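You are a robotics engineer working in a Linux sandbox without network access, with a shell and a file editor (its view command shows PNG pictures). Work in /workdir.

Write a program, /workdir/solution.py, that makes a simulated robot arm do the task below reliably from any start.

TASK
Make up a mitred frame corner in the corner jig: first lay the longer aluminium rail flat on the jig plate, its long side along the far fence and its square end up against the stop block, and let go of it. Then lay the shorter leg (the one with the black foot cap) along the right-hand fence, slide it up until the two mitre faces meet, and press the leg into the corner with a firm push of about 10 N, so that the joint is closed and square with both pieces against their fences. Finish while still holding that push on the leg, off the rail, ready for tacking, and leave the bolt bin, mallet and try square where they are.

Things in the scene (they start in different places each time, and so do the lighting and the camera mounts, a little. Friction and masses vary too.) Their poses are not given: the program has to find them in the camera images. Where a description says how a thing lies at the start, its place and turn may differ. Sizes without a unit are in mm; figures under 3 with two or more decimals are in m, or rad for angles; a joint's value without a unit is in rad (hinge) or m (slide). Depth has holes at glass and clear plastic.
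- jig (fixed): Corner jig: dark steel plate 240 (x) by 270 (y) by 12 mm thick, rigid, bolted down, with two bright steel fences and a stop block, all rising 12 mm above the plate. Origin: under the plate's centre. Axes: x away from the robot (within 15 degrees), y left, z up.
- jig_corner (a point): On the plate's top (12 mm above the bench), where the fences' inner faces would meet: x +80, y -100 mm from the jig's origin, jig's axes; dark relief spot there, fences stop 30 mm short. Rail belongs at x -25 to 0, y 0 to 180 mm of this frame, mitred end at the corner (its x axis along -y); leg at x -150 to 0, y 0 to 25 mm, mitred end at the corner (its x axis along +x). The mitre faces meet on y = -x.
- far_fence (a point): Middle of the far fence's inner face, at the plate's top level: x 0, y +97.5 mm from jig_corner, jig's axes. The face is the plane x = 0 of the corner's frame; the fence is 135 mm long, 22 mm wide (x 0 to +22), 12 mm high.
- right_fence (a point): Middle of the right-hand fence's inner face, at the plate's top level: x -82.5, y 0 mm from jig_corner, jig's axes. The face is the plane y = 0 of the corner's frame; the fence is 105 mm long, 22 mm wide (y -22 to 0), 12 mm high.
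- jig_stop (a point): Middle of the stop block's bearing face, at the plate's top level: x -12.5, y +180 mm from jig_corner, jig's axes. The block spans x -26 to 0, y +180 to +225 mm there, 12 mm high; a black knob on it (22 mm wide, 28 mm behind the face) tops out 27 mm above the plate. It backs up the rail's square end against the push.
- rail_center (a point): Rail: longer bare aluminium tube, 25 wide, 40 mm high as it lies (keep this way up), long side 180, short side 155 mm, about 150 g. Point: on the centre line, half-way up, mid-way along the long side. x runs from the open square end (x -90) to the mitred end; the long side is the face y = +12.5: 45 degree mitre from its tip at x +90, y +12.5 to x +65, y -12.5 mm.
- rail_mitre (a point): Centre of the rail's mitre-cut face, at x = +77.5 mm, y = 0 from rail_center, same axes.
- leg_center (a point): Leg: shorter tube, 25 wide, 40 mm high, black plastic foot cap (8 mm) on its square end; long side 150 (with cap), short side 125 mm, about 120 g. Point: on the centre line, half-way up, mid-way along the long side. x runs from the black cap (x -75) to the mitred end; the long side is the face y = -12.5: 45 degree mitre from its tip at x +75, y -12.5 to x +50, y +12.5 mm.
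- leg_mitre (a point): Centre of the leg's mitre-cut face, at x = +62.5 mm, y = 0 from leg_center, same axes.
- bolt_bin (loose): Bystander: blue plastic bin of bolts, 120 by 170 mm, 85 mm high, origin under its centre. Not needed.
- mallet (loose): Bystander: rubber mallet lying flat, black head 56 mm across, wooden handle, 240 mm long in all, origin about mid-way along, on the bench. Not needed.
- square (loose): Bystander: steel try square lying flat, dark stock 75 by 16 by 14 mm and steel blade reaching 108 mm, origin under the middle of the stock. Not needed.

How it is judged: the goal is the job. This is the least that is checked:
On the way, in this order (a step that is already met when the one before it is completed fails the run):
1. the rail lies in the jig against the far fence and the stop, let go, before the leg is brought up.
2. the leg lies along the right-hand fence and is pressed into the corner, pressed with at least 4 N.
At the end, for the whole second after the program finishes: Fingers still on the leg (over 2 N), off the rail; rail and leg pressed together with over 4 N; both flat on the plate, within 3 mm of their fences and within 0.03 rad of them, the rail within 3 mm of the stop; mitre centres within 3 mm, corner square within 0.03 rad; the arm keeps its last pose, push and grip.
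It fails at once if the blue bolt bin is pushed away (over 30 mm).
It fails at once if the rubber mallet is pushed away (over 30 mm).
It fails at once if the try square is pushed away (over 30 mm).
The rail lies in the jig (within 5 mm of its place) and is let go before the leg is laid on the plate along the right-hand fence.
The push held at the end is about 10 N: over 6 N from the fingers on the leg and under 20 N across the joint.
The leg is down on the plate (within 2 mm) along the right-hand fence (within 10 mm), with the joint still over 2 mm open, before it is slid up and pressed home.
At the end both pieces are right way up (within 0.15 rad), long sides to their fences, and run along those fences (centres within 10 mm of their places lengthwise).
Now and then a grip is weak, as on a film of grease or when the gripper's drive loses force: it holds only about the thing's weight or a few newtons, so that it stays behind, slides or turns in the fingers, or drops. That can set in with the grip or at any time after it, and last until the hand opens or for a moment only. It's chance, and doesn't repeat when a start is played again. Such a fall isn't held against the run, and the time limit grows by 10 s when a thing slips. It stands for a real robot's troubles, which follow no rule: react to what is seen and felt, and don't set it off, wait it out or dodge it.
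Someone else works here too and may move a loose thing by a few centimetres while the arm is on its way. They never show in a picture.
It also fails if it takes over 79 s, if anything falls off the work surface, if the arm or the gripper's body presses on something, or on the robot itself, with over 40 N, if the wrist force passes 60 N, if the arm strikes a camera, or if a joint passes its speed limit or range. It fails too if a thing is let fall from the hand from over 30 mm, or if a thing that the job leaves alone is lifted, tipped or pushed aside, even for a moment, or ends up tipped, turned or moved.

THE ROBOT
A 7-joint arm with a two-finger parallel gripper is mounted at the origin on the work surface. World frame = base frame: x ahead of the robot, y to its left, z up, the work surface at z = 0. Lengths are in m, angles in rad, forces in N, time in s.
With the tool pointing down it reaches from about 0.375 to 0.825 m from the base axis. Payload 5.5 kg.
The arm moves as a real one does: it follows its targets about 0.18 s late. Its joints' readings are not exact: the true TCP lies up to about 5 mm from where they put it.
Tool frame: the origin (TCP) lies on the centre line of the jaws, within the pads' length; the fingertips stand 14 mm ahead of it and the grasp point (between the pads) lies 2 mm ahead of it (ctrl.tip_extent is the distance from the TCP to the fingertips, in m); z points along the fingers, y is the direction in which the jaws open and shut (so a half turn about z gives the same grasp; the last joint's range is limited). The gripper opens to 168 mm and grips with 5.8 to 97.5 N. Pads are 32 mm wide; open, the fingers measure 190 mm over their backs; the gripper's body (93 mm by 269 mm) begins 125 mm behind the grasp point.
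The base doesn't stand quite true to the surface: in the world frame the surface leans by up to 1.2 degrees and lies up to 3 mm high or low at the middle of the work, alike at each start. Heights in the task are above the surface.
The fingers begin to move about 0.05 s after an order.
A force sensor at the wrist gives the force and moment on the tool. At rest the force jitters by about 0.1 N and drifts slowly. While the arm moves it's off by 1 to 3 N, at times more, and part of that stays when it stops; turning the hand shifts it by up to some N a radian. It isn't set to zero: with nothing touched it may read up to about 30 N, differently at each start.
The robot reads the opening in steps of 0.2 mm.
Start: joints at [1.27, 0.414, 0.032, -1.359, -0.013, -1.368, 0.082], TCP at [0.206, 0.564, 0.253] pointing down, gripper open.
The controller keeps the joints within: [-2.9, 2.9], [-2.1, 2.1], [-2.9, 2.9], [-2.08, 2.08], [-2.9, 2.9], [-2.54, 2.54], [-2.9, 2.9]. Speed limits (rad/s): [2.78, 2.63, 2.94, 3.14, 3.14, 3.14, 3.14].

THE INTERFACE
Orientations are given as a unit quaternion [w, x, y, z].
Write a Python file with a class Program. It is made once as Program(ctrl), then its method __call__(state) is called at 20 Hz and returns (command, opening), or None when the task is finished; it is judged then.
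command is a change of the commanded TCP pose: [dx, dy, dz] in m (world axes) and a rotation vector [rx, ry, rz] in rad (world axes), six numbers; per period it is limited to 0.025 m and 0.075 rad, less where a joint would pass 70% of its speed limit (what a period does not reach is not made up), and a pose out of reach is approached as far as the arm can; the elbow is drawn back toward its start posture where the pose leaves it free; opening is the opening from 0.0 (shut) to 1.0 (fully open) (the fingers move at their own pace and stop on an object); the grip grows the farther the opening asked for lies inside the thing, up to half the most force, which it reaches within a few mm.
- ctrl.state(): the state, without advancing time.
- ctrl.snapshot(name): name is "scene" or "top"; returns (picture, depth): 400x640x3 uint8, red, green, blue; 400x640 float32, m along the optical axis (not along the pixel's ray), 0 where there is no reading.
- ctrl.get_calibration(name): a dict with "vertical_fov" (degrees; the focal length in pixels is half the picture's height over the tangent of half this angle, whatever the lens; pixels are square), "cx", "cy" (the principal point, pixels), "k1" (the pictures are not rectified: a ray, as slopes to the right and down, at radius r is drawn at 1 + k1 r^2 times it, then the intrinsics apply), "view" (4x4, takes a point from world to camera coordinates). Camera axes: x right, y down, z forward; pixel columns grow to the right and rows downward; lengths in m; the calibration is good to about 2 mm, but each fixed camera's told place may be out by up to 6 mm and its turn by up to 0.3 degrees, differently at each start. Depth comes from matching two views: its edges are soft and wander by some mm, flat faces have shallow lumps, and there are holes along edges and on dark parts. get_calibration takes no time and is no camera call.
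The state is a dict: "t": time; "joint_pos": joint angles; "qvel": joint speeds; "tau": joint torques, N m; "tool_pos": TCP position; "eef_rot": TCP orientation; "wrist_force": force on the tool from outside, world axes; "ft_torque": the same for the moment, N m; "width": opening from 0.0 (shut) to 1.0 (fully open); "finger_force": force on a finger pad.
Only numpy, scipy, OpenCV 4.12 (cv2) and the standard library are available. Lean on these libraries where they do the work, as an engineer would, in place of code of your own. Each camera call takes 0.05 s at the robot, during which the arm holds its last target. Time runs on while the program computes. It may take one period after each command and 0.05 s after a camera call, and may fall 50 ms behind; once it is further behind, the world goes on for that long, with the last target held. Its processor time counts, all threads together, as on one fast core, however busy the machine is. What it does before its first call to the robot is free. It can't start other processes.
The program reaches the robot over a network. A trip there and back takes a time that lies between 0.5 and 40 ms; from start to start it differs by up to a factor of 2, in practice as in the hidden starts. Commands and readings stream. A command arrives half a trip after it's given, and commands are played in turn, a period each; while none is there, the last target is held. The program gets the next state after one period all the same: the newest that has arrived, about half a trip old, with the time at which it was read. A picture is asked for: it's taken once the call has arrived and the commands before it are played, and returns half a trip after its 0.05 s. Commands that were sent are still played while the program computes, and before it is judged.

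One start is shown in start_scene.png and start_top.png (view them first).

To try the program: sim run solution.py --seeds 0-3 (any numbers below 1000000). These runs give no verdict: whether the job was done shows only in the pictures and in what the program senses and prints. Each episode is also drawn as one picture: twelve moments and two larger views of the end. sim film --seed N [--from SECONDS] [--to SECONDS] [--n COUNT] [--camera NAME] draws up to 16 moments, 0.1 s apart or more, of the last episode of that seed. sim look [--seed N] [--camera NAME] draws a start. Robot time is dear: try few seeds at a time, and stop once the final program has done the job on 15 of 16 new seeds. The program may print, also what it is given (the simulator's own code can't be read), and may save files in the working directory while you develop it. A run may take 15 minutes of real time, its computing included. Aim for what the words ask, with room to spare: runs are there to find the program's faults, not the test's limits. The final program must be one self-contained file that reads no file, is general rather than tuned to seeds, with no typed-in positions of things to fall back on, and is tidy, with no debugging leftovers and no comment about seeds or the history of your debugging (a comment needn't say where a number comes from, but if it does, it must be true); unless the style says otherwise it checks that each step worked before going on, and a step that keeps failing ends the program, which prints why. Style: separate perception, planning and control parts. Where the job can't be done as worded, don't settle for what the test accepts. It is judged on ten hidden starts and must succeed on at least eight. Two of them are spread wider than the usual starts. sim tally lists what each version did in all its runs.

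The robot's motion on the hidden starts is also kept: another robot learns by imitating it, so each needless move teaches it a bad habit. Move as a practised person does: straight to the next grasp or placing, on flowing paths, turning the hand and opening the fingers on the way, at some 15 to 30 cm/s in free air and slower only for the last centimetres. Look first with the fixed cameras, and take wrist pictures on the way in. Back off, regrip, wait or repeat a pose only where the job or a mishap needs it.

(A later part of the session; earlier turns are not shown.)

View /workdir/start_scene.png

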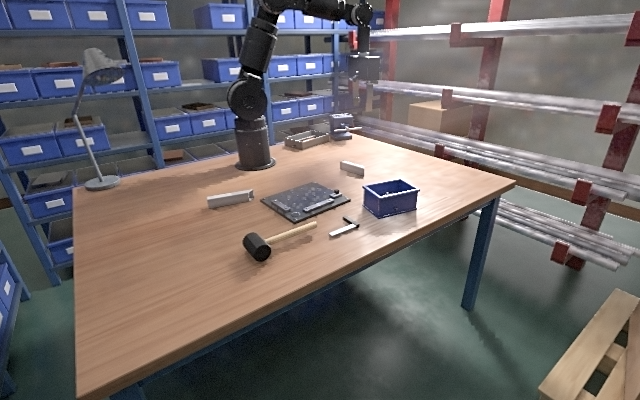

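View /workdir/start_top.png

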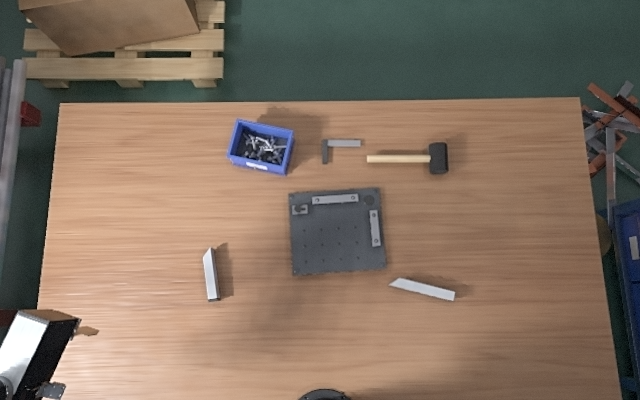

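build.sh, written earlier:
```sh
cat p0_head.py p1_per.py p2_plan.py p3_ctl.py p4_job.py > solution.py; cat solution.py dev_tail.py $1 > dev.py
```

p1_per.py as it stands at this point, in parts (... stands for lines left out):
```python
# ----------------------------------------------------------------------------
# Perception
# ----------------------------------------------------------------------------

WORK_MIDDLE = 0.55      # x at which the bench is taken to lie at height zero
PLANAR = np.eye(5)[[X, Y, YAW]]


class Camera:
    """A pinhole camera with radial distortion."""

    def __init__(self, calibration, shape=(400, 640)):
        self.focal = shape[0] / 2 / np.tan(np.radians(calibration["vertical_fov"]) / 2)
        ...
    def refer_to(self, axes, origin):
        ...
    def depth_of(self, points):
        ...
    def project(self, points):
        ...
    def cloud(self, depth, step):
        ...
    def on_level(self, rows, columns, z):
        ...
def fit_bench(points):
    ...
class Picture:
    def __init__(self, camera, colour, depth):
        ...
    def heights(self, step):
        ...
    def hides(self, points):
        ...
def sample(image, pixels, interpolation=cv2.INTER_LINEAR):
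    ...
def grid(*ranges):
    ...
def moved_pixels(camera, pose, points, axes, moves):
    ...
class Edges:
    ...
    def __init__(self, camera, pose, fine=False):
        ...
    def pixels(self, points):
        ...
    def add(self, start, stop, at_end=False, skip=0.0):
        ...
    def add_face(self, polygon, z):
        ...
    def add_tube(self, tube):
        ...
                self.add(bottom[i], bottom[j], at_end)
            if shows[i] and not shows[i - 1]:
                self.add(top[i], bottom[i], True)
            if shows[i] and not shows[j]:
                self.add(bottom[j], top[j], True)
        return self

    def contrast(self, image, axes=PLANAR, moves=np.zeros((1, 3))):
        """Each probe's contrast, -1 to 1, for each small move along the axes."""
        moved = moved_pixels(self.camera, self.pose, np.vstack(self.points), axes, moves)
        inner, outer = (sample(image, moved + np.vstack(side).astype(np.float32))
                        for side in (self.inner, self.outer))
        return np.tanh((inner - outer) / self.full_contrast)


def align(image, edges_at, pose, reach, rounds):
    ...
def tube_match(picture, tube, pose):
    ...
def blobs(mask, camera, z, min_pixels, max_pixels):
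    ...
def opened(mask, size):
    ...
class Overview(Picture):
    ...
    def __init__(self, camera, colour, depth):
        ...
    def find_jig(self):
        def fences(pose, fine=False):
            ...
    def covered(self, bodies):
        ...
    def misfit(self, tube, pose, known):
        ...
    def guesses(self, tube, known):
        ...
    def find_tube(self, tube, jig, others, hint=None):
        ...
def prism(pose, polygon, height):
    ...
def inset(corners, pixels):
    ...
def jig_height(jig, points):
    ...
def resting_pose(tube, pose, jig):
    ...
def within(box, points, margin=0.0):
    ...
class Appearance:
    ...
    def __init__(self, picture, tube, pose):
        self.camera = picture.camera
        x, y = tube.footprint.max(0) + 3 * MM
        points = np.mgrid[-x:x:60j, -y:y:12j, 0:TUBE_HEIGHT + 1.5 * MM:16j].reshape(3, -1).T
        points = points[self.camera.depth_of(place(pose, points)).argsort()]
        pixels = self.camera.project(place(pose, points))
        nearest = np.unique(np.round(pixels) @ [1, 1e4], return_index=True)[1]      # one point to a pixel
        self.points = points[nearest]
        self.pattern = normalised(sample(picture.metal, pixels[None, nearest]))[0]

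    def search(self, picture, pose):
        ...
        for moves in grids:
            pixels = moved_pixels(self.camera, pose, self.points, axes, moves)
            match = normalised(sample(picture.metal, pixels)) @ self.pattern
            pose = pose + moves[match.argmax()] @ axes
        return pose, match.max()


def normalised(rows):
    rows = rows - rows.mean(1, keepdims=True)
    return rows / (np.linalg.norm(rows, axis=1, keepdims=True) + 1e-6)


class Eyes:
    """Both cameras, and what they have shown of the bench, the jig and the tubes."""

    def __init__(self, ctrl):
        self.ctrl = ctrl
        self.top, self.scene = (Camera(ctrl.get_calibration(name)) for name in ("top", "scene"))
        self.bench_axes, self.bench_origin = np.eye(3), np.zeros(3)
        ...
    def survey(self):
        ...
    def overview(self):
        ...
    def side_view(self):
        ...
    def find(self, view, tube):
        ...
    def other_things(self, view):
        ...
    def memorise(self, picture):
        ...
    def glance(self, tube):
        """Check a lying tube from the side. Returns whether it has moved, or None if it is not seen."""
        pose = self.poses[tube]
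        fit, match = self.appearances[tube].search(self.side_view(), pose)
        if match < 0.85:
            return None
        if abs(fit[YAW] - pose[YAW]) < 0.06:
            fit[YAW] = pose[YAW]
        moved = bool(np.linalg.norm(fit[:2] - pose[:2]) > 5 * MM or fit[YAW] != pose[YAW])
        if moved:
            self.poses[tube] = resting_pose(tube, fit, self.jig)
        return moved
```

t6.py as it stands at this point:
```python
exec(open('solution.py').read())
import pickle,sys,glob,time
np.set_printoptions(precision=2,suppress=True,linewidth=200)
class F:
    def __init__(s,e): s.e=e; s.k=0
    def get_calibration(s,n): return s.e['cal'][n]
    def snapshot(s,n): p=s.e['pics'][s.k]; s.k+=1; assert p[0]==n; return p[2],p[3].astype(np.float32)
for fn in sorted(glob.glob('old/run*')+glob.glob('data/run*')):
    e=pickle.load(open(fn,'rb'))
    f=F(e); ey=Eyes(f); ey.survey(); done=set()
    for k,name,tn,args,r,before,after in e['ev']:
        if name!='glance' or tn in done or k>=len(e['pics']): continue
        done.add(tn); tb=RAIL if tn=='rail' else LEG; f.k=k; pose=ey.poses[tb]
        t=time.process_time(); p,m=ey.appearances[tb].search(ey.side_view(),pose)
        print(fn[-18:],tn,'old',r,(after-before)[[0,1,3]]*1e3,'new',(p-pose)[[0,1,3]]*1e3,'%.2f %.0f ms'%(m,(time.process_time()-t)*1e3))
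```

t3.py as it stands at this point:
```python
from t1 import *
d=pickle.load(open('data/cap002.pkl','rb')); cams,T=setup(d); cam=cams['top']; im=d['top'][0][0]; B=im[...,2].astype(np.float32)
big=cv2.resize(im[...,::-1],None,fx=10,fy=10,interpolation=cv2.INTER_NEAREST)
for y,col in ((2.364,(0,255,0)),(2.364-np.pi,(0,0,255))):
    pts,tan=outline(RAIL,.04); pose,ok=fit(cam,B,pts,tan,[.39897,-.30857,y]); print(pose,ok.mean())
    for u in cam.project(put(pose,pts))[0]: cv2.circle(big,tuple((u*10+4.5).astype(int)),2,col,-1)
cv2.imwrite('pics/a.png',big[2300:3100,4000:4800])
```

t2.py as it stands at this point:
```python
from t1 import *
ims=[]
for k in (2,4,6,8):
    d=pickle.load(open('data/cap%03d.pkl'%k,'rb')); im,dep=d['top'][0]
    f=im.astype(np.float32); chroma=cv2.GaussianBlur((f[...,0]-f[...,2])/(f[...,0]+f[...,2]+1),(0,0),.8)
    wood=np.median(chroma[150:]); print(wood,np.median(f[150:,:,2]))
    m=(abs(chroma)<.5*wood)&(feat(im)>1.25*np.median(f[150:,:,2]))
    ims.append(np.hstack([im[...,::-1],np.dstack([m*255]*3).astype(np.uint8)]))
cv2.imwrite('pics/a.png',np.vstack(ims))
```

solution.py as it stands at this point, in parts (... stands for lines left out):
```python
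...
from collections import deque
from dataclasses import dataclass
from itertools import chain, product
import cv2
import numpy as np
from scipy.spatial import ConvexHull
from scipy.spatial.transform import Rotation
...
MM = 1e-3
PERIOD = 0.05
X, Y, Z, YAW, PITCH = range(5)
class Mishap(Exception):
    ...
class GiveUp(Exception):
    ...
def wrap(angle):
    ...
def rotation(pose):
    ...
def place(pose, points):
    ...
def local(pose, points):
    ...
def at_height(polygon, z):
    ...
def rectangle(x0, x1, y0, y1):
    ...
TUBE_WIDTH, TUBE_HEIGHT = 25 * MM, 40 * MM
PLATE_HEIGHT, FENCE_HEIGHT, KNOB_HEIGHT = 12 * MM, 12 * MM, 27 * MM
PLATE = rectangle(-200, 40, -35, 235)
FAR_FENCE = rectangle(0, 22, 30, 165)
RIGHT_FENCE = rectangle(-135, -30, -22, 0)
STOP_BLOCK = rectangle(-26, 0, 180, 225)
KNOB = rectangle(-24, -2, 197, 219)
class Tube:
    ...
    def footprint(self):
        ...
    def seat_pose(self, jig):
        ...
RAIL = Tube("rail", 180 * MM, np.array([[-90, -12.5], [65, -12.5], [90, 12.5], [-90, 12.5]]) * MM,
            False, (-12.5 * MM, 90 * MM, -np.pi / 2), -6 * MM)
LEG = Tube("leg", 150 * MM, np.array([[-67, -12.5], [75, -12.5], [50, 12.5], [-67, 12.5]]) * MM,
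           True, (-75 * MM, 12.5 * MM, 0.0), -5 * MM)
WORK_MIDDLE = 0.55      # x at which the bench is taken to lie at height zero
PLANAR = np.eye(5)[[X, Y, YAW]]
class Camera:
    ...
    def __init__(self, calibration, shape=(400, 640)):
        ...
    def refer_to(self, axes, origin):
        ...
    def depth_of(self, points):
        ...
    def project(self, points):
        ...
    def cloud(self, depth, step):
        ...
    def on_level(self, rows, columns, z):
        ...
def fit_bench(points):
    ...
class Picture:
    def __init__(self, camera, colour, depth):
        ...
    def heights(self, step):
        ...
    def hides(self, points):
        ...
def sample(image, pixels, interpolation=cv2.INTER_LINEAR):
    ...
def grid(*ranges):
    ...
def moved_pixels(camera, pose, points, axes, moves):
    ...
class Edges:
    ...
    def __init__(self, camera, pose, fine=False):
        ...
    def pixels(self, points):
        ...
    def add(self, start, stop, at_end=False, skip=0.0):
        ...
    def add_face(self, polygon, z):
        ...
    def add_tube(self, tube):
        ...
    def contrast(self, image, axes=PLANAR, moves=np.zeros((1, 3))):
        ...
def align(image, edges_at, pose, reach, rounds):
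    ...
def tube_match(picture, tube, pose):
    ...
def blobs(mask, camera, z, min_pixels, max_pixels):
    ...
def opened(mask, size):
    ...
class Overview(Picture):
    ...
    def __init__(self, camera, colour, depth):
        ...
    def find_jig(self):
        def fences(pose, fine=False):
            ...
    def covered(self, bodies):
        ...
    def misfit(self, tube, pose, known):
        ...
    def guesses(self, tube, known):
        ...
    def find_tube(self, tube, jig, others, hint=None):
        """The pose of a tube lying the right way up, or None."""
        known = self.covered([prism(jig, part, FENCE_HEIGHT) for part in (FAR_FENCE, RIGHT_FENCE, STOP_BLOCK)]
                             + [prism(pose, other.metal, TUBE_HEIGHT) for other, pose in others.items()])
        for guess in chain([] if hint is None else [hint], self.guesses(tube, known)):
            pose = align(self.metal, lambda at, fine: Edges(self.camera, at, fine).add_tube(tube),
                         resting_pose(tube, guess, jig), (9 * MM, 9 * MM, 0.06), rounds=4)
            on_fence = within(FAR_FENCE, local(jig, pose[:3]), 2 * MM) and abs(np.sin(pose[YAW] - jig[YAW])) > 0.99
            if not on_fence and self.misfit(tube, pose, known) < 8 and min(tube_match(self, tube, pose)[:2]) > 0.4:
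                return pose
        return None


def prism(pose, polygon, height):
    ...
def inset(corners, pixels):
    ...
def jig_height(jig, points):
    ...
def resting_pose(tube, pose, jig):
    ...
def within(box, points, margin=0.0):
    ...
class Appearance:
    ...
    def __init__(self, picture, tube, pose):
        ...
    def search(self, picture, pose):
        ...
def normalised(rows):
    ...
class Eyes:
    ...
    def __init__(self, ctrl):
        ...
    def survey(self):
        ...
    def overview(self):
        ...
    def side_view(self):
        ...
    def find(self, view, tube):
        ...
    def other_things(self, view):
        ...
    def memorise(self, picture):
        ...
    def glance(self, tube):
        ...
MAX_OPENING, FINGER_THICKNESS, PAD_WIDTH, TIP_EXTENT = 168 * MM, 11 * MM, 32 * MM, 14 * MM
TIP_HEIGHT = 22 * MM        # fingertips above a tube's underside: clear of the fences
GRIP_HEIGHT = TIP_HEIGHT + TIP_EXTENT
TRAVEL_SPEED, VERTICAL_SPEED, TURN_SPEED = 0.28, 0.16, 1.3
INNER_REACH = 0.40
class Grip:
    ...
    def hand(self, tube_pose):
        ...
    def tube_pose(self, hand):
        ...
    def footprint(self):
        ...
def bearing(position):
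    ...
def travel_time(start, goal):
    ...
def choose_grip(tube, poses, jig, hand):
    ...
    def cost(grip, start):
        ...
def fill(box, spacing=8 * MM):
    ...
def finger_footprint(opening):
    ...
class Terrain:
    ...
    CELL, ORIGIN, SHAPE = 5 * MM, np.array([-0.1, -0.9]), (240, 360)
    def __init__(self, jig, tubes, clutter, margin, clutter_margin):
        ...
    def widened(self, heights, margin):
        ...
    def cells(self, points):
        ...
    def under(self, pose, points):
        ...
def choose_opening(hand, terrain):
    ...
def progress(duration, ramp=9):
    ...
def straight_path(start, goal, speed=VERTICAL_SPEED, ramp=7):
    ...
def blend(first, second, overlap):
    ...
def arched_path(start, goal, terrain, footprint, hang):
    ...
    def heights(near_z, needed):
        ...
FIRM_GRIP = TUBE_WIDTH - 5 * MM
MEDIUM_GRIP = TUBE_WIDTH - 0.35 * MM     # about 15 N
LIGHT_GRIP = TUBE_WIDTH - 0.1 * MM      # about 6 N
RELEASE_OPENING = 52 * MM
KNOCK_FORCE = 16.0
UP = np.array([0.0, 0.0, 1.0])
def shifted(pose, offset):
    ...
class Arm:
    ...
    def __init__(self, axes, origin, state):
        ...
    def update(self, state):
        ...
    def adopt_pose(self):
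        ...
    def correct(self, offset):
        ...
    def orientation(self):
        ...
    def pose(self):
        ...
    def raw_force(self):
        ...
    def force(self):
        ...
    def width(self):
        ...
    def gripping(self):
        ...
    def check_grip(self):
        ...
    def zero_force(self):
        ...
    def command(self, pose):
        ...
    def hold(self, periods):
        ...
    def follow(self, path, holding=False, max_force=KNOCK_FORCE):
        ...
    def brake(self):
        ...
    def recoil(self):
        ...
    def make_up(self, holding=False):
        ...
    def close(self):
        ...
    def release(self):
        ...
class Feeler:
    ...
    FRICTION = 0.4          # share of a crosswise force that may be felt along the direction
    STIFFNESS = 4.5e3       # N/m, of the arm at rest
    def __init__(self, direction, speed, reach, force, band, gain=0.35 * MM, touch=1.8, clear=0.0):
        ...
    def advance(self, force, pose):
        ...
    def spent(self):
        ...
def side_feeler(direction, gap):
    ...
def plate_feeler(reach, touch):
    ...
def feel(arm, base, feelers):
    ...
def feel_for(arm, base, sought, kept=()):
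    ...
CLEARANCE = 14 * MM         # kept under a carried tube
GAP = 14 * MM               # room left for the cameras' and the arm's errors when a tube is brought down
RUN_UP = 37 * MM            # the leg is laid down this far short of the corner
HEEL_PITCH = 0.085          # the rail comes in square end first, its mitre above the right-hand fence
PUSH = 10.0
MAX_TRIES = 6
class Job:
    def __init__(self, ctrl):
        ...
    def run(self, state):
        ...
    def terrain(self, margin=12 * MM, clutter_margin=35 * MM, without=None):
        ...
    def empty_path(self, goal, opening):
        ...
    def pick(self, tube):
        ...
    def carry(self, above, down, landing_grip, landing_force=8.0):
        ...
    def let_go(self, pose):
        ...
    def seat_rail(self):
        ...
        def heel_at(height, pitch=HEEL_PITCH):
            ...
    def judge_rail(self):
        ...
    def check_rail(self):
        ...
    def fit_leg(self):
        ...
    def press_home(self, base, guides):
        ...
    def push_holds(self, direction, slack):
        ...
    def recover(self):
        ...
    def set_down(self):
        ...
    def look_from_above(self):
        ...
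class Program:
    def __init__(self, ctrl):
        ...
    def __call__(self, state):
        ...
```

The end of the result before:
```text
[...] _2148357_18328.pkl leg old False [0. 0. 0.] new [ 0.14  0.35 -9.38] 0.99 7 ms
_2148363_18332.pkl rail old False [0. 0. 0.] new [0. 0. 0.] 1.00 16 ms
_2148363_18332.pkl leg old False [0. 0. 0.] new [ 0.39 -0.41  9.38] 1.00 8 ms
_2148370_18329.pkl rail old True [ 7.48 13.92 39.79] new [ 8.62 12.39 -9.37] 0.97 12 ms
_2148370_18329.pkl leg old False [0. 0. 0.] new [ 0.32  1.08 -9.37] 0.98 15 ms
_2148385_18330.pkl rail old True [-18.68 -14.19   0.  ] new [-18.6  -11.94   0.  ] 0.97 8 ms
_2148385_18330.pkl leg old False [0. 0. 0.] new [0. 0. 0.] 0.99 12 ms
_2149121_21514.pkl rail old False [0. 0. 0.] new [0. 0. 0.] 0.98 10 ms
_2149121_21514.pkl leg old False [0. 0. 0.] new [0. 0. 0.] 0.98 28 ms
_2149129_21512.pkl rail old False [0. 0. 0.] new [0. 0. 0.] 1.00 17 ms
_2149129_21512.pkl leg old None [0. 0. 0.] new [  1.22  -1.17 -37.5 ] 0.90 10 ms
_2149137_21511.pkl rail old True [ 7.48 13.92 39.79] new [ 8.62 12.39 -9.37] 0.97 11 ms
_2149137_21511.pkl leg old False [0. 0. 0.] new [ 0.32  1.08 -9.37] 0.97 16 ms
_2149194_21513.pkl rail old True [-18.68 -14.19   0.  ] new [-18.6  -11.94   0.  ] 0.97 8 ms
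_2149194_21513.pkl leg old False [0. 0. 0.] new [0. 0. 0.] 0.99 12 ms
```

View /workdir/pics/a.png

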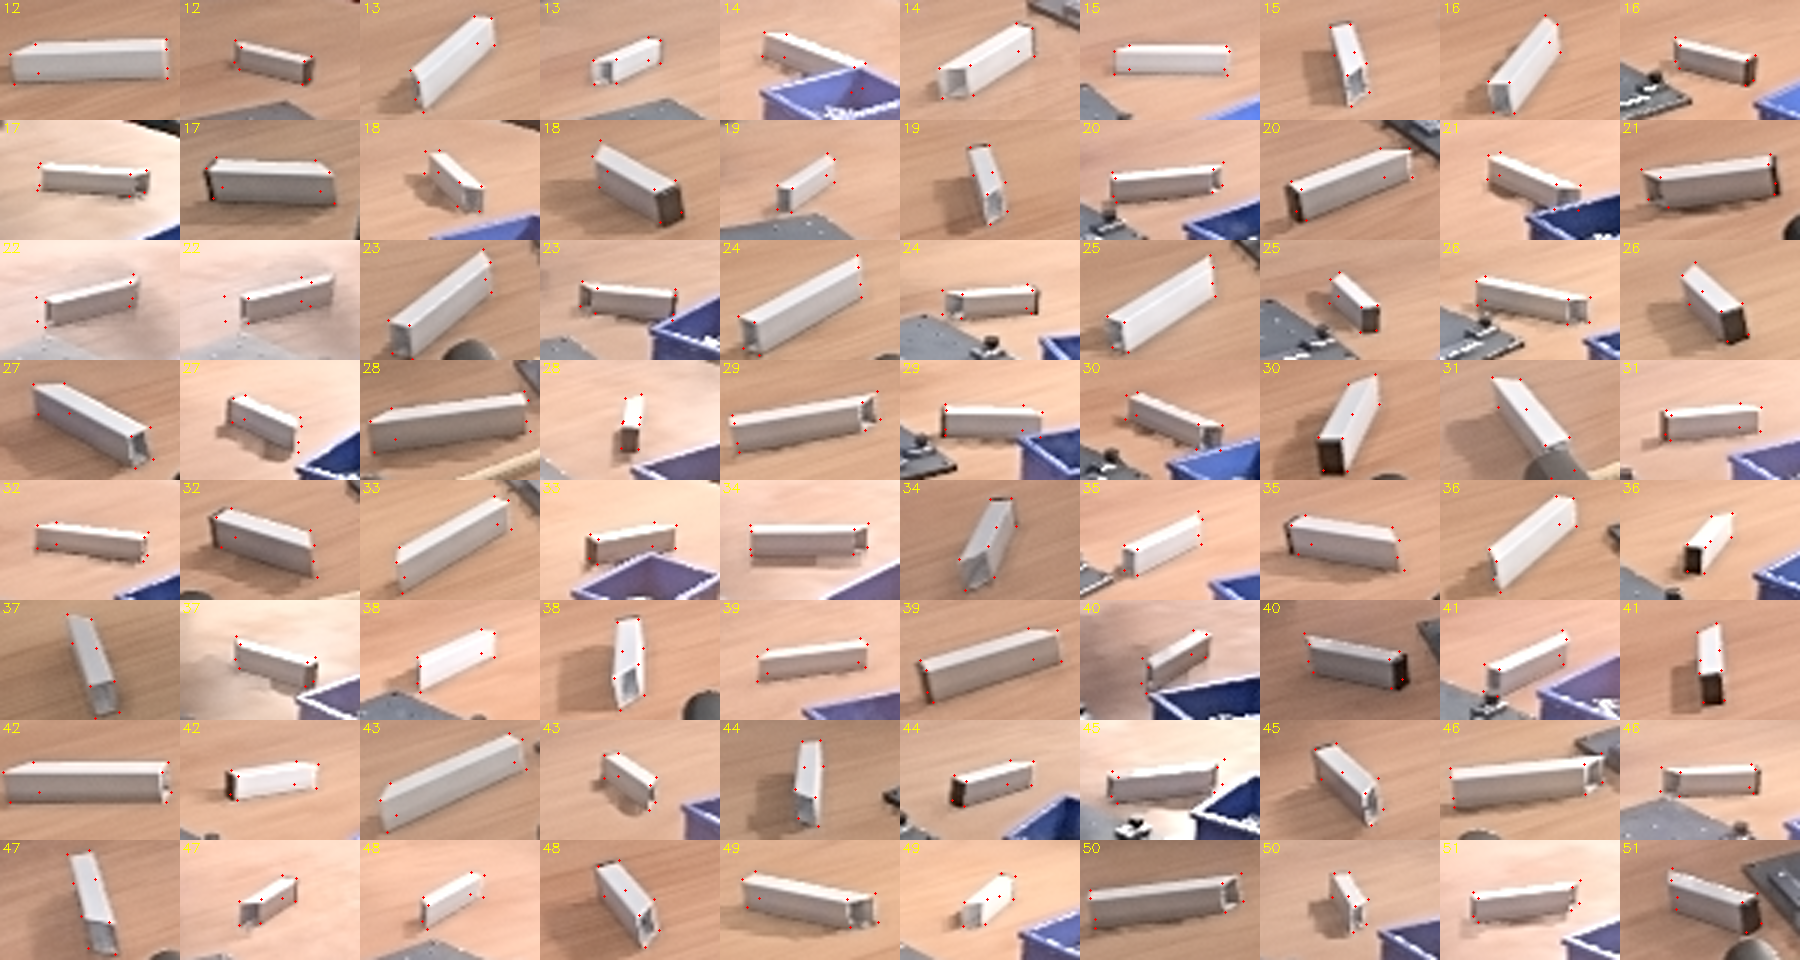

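```bash
cd /workdir; python3 - <<'E'
p=open('p1_per.py').read()
a=p.index('        pixels = self.camera.project(place(pose, points))\n        nearest'); b=p.index('def normalised')
p=p[:a]+'''        pixels = np.round(self.camera.project(place(pose, points)))
        points = points[np.unique(pixels @ [1, 1e4], return_index=True)[1]]     # the nearest in each pixel
        hidden = picture.hides(place(pose, points))
        self.points = points[~hidden] if hidden.mean() < 0.7 else points
        self.pattern = self.patterns(picture, pose)[0]

    def patterns(self, picture, pose, axes=PLANAR, moves=STILL):
        values = sample(picture.metal, moved_pixels(self.camera, pose, self.points, axes, moves))
        values -= values.mean(1, keepdims=True)
        return values / (np.linalg.norm(values, axis=1, keepdims=True) + 1e-6)

    def match(self, picture, pose):
        return self.patterns(picture, pose)[0] @ self.pattern

    def search(self, picture, pose):
        """The best fit within several centimetres of a pose."""
        sight = pose[:2] - self.camera.position[:2]
        x, y = sight / np.linalg.norm(sight) * MM
        axes = np.array([[9 * x, 9 * y, 0, 0, 0], [-6 * y, 6 * x, 0, 0, 0], [0, 0, 0, 0.15, 0]])
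        coarse, fine = grid(range(-8, 9), range(-11, 12), range(-2, 3)), grid(*[range(-2, 3)] * 3)
        for moves in (coarse, fine / 2, fine / 4, fine / 8, fine / 16):
            pose = pose + moves[(self.patterns(picture, pose, axes, moves) @ self.pattern).argmax()] @ axes
        return pose


'''+p[p.index('class Eyes:'):]
p=p.replace("moves=np.zeros((1, 3))","moves=STILL").replace("PLANAR = np.eye(5)[[X, Y, YAW]]\n","PLANAR, STILL = np.eye(5)[[X, Y, YAW]], np.zeros((1, 3))\n")
a=p.index('        pose = self.poses[tube]\n        fit, match')
p=p[:a]+'''        picture, appearance, pose = self.side_view(), self.appearances[tube], self.poses[tube]
        fit = appearance.search(picture, pose)
        match = appearance.match(picture, fit)
        if match < 0.85:
            return None
        if abs(fit[YAW] - pose[YAW]) < 0.06:
            fit[YAW] = pose[YAW]
        moved = bool(match > appearance.match(picture, pose) + 0.025
                     and (np.linalg.norm(fit[:2] - pose[:2]) > 4 * MM or fit[YAW] != pose[YAW]))
        if moved:
            self.poses[tube] = resting_pose(tube, fit, self.jig)
        return moved


'''
open('p1_per.py','w').write(p)
t=open('t6.py').read()
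t=t.replace("p,m=ey.appearances[tb].search(ey.side_view(),pose)","pic=ey.side_view(); A=ey.appearances[tb]; p=A.search(pic,pose); m=A.match(pic,p); m0=A.match(pic,pose)").replace("'%.2f %.0f ms'%(m,","'%.2f %.2f %.0f ms'%(m,m0,")
open('t6.py','w').write(t)
E
sh build.sh; OMP_NUM_THREADS=1 OPENBLAS_NUM_THREADS=1 python3 t6.py | awk '{$1="";print}' | sort -u; mv data/run_* old/
cat > r.sh <<'E'
f=$1; shift
for s in "$@"; do (sim run $f --seeds $s > log_$s.txt 2>&1 &) ; sleep 0.5; done
sleep 2; while pgrep -f "sim run" >/dev/null; do sleep 1; done
for s in "$@"; do grep -v -E ' 0.[0-2]. find|drawn|^1 run|printed' log_$s.txt | sed 's/(forces smoothed.*limit)//'; rm log_$s.txt; done
E
for s in 41 22 23; do sim run dev.py --seeds $s | grep -v -E ' 0.[0-2]. find|drawn|^1 run|printed' | sed 's/(forces smoothed.*limit)//'; done
```

```text
 leg old False [0. 0. 0.] new [ 0.14 0.35 -9.38] 0.99 0.99 8 ms
 leg old False [0. 0. 0.] new [ 0.25 0.71 -9.37] 0.98 0.98 21 ms
 leg old False [0. 0. 0.] new [ 0.26 0.7 -18.75] 0.96 0.96 8 ms
 leg old False [0. 0. 0.] new [ 0.32 1.08 -9.37] 0.97 0.97 17 ms
 leg old False [0. 0. 0.] new [ 0.32 1.08 -9.37] 0.98 0.97 18 ms
 leg old False [0. 0. 0.] new [ 0.39 -0.41 9.38] 1.00 1.00 9 ms
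 leg old False [0. 0. 0.] new [ 1.73 -0.09 -9.38] 0.93 0.92 36 ms
 leg old False [0. 0. 0.] new [ 4.91 0.91 -46.88] 0.97 0.97 10 ms
 leg old False [0. 0. 0.] new [0. 0. 0.] 0.98 0.98 25 ms
 leg old False [0. 0. 0.] new [0. 0. 0.] 0.99 0.99 15 ms
 leg old False [0. 0. 0.] new [0. 0. 0.] 0.99 0.99 16 ms
 leg old False [0. 0. 0.] new [0. 0. 0.] 0.99 0.99 24 ms
 leg old False [0. 0. 0.] new [0. 0. 0.] 0.99 0.99 7 ms
 leg old False [0. 0. 0.] new [0. 0. 9.37] 0.96 0.95 10 ms
 leg old None [0. 0. 0.] new [ 1.22 -1.17 -37.5 ] 0.90 0.89 12 ms
 rail old False [0. 0. 0.] new [ 1.52 -0.83 0. ] 0.97 0.97 7 ms
 rail old False [0. 0. 0.] new [-1.06 0.53 9.38] 0.98 0.98 12 ms
 rail old False [0. 0. 0.] new [0. 0. 0.] 0.98 0.98 13 ms
 rail old False [0. 0. 0.] new [0. 0. 0.] 0.99 0.99 21 ms
 rail old False [0. 0. 0.] new [0. 0. 0.] 1.00 1.00 20 ms
 rail old False [0. 0. 0.] new [0. 0. 0.] 1.00 1.00 21 ms
 rail old False [0. 0. 0.] new [0. 0. 9.37] 0.98 0.98 7 ms
 rail old True [ 17.08 -10.8 -6.75] new [17.42 -9.45 0. ] 0.98 0.60 27 ms
 rail old True [ 7.48 13.92 39.79] new [ 8.62 12.39 -9.37] 0.97 0.81 12 ms
 rail old True [-11.87 21.34 -3.04] new [-10.36 20.76 0. ] 0.97 0.45 22 ms
 rail old True [-18.41 -13.92 6.08] new [-15.92 -14.82 0. ] 0.95 0.33 24 ms
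 rail old True [-18.68 -14.19 0. ] new [-18.6 -11.94 0. ] 0.97 0.33 10 ms
 rail old True [-18.68 -14.19 0. ] new [-18.6 -11.94 0. ] 0.97 0.33 12 ms
 rail old True [82.56 -2.62 3.71] new [ 0.46 -11.28 0. ] 0.96 0.89 11 ms
seed 41: ran (28.54 s)
  peaks : {'wrist_N': 18.12, 'joint_speed': 0.36}; upsets: ['rail was moved 15 mm at 1.5 s']
    2.24 glance rail True [  0.5 -11.3   0.0   0.0   0.0]
    12.78 glance leg False
    13.26 find rail True [  674.6    -9.5    12.0 -1413.1     0.0] vs seat [-0.9  0.8  0.0] -0.007
    END 23.46
    27.14 find rail True [  674.9   -11.1    12.0 -1419.8     0.0] vs seat [0.8 0.8 0.0] -0.014
    27.14 find leg True [622.9 -98.2  12.0 173.2   0.0] vs seat [-2.3 -0.6  0.0] 0.008
    after end: F min [-9.5  3.8  4.9] max [-9.1  4.2  5.4] ff 0.0
    /workdir/data/run_2153328_31864.pkl
seed 22: ran (31.29 s, 0.05 s of it while the program computed)
  peaks : {'wrist_N': 33.58, 'joint_speed': 0.41}
    1.85 glance rail False
    10.97 glance leg None
    11.43 find rail True [  681.4    11.3    12.0 -1500.2     0.0] vs seat [-0.6  0.0  0.0] -0.004
    Mishap: there is no tube between the fingers (at 12.4 s).
    14.46 find rail True [  681.1    11.6    12.0 -1495.3     0.0] vs seat [-0.9 -0.2  0.0] 0.001
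    14.46 find leg True [ 331.8 -402.8    0.0 -316.4    0.0] vs seat [-316.9 -308.8  -12.0] -0.391
    17.94 glance leg False
    END 26.24
    29.92 find rail True [  681.1    10.6    12.0 -1499.5     0.0] vs seat [ 0.1 -0.3  0.0] -0.003
    29.92 find leg True [621.8 -71.2  12.0  83.4   0.0] vs seat [-3.0  0.2  0.0] 0.009
    after end: F min [-9.7  5.7  2.8] max [-8.6  6.4  7.8] ff 0.0
    /workdir/data/run_2153499_32525.pkl
seed 23: ran (28.98 s, 0.05 s of it while the program computed)
  peaks : {'wrist_N': 16.68, 'joint_speed': 0.51}; upsets: ['rail was moved 27 mm at 3.2 s']
    3.88 glance rail True [22.0 16.5  0.0  0.0  0.0]
    14.97 glance leg False
    15.45 find rail True [  676.5   -37.7    12.0 -1770.5     0.0] vs seat [-1.3  0.1  0.0] -0.002
    END 23.95
    27.58 find rail True [  676.2   -39.3    12.0 -1772.5     0.0] vs seat [0.3 0.1 0.0] -0.004
    27.58 find leg True [ 598.0 -102.1   12.0 -197.3    0.0] vs seat [-1.7  0.3  0.0] 0.0
    after end: F min [-9.4  5.5  5.0] max [-9.0  5.9  5.4] ff 0.0
    /workdir/data/run_2153657_929.pkl
```

```bash
cd /workdir; cat > t8.py <<'E'
exec(open('solution.py').read())
import pickle,sys
np.set_printoptions(precision=3,suppress=True,linewidth=200)
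e=pickle.load(open(sys.argv[1],'rb'))
for ev in e['ev'][:4]: print(ev[:3],ev[4],ev[6])
cv2.imwrite('pics/a.png',cv2.resize(np.hstack([e['pics'][0][2],e['pics'][1][2]])[...,::-1],None,fx=1.5,fy=1.5))
E
python3 t8.py data/run_2153499_32525.pkl
```

View /workdir/pics/a.png

```text
(1, 'find', 'rail') True [0.447 0.268 0.    1.465 0.   ]
(1, 'find', 'leg') True [ 0.445  0.239  0.    -1.655  0.   ]
(2, 'glance', 'rail') False [0.447 0.268 0.    1.465 0.   ]
(3, 'glance', 'leg') None [ 0.445  0.239  0.    -1.655  0.   ]
```

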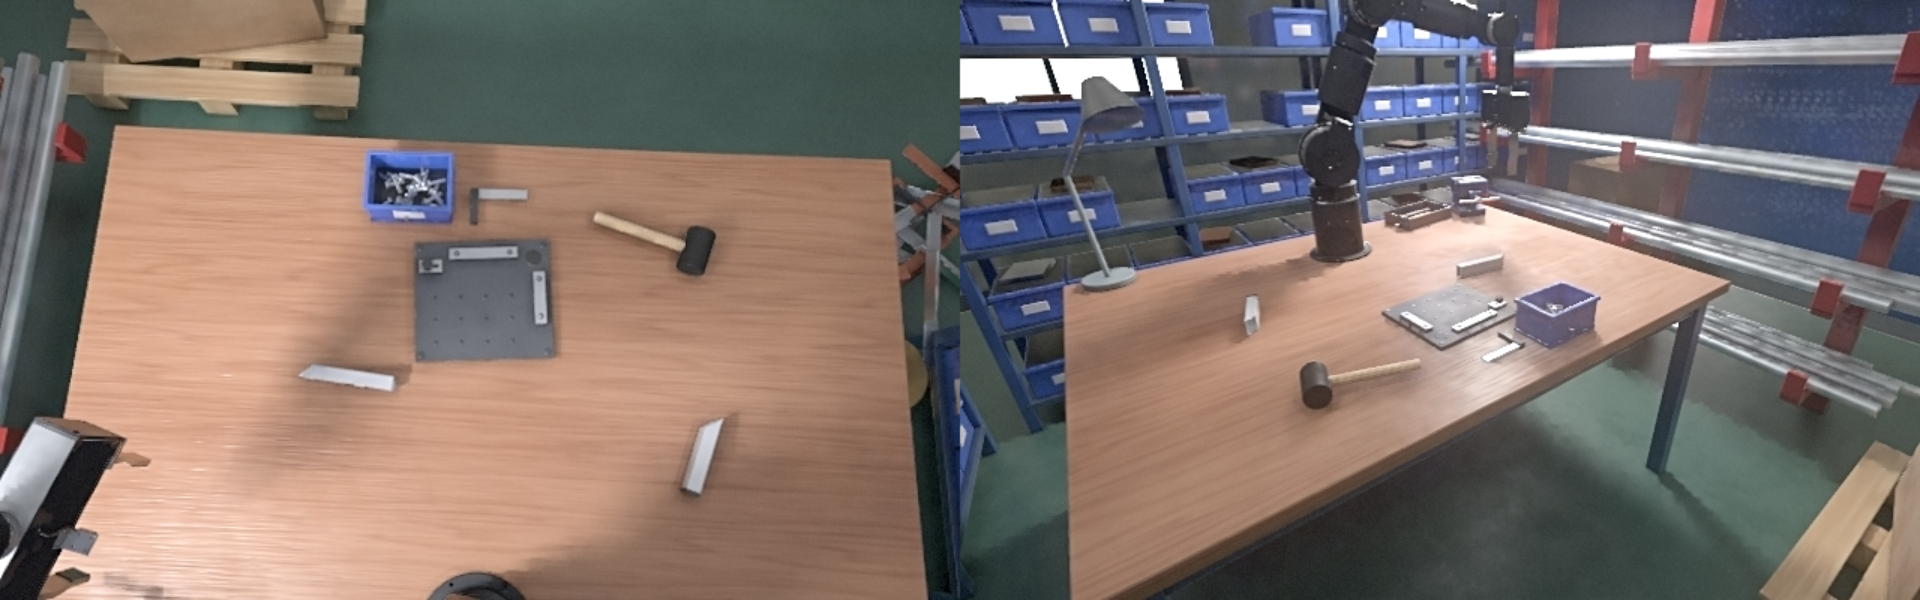

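```bash
cd /workdir; python3 - <<'E'
p=open('p1_per.py').read()
a=p.index("            on_fence = within(FAR_FENCE"); b=p.index("                return pose\n        return None")
p=p[:a]+'''            taken = any(within(outline, local(at, pose[:3]), 2 * MM) and abs(np.cos(pose[YAW] - at[YAW] - along)) > 0.98
                        for at, outline, along in lookalikes)
            if not taken and self.misfit(tube, pose, known) < 8 and min(tube_match(self, tube, pose)[:2]) > 0.4:
'''+p[b:]
p=p.replace('''        for guess in chain([] if hint''','''        lookalikes = [(jig, FAR_FENCE, np.pi / 2)] + [(pose, other.footprint, 0.0) for other, pose in others.items()]
        for guess in chain([] if hint''')
open('p1_per.py','w').write(p)
E
sh build.sh; cat > t9.py <<'E'
exec(open('solution.py').read())
import pickle,glob
class C:
    def __init__(s,d): s.d=d; s.n=0
    def snapshot(s,n): s.n+=1; return s.d[n][0]
    def get_calibration(s,n): return s.d[n+'_cal']
rows=[]
fs=[l.split()[1:] for l in open('caps.txt')]+[(str(i),'data/cap%03d.pkl'%i) for i in range(12)]
for seed,f in fs:
    d=pickle.load(open(f,'rb')); c=C(d); e=Eyes(c); e.survey(); cam=e.top; im=d['top'][0][0]
    for tb in (RAIL,LEG):
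        p=e.poses[tb]; o=np.clip(np.round(cam.project(p[:3]+[0,0,.02])).astype(int)-42,0,[556,316])
        a=cv2.resize(im[o[1]:o[1]+84,o[0]:o[0]+84,::-1],None,fx=1.6,fy=1.6,interpolation=cv2.INTER_CUBIC)
        for u in cam.project(prism(p,tb.metal,.04))[:4]: cv2.circle(a,tuple(((u-o)*1.6+.3).astype(int).tolist()),1,(0,0,255),-1)
        cv2.putText(a,seed+tb.name[0],(2,12),0,.45,(0,255,255)); rows.append(a)
    if c.n>2 or np.linalg.norm(e.poses[RAIL][:2]-e.poses[LEG][:2])<.2: print(seed,c.n,e.poses)
rows+=[rows[0]*0]*(-len(rows)%14)
cv2.imwrite('pics/a.png',np.vstack([np.hstack(rows[i:i+14]) for i in range(0,len(rows),14)]))
E
python3 t9.py
```

View /workdir/pics/a.png

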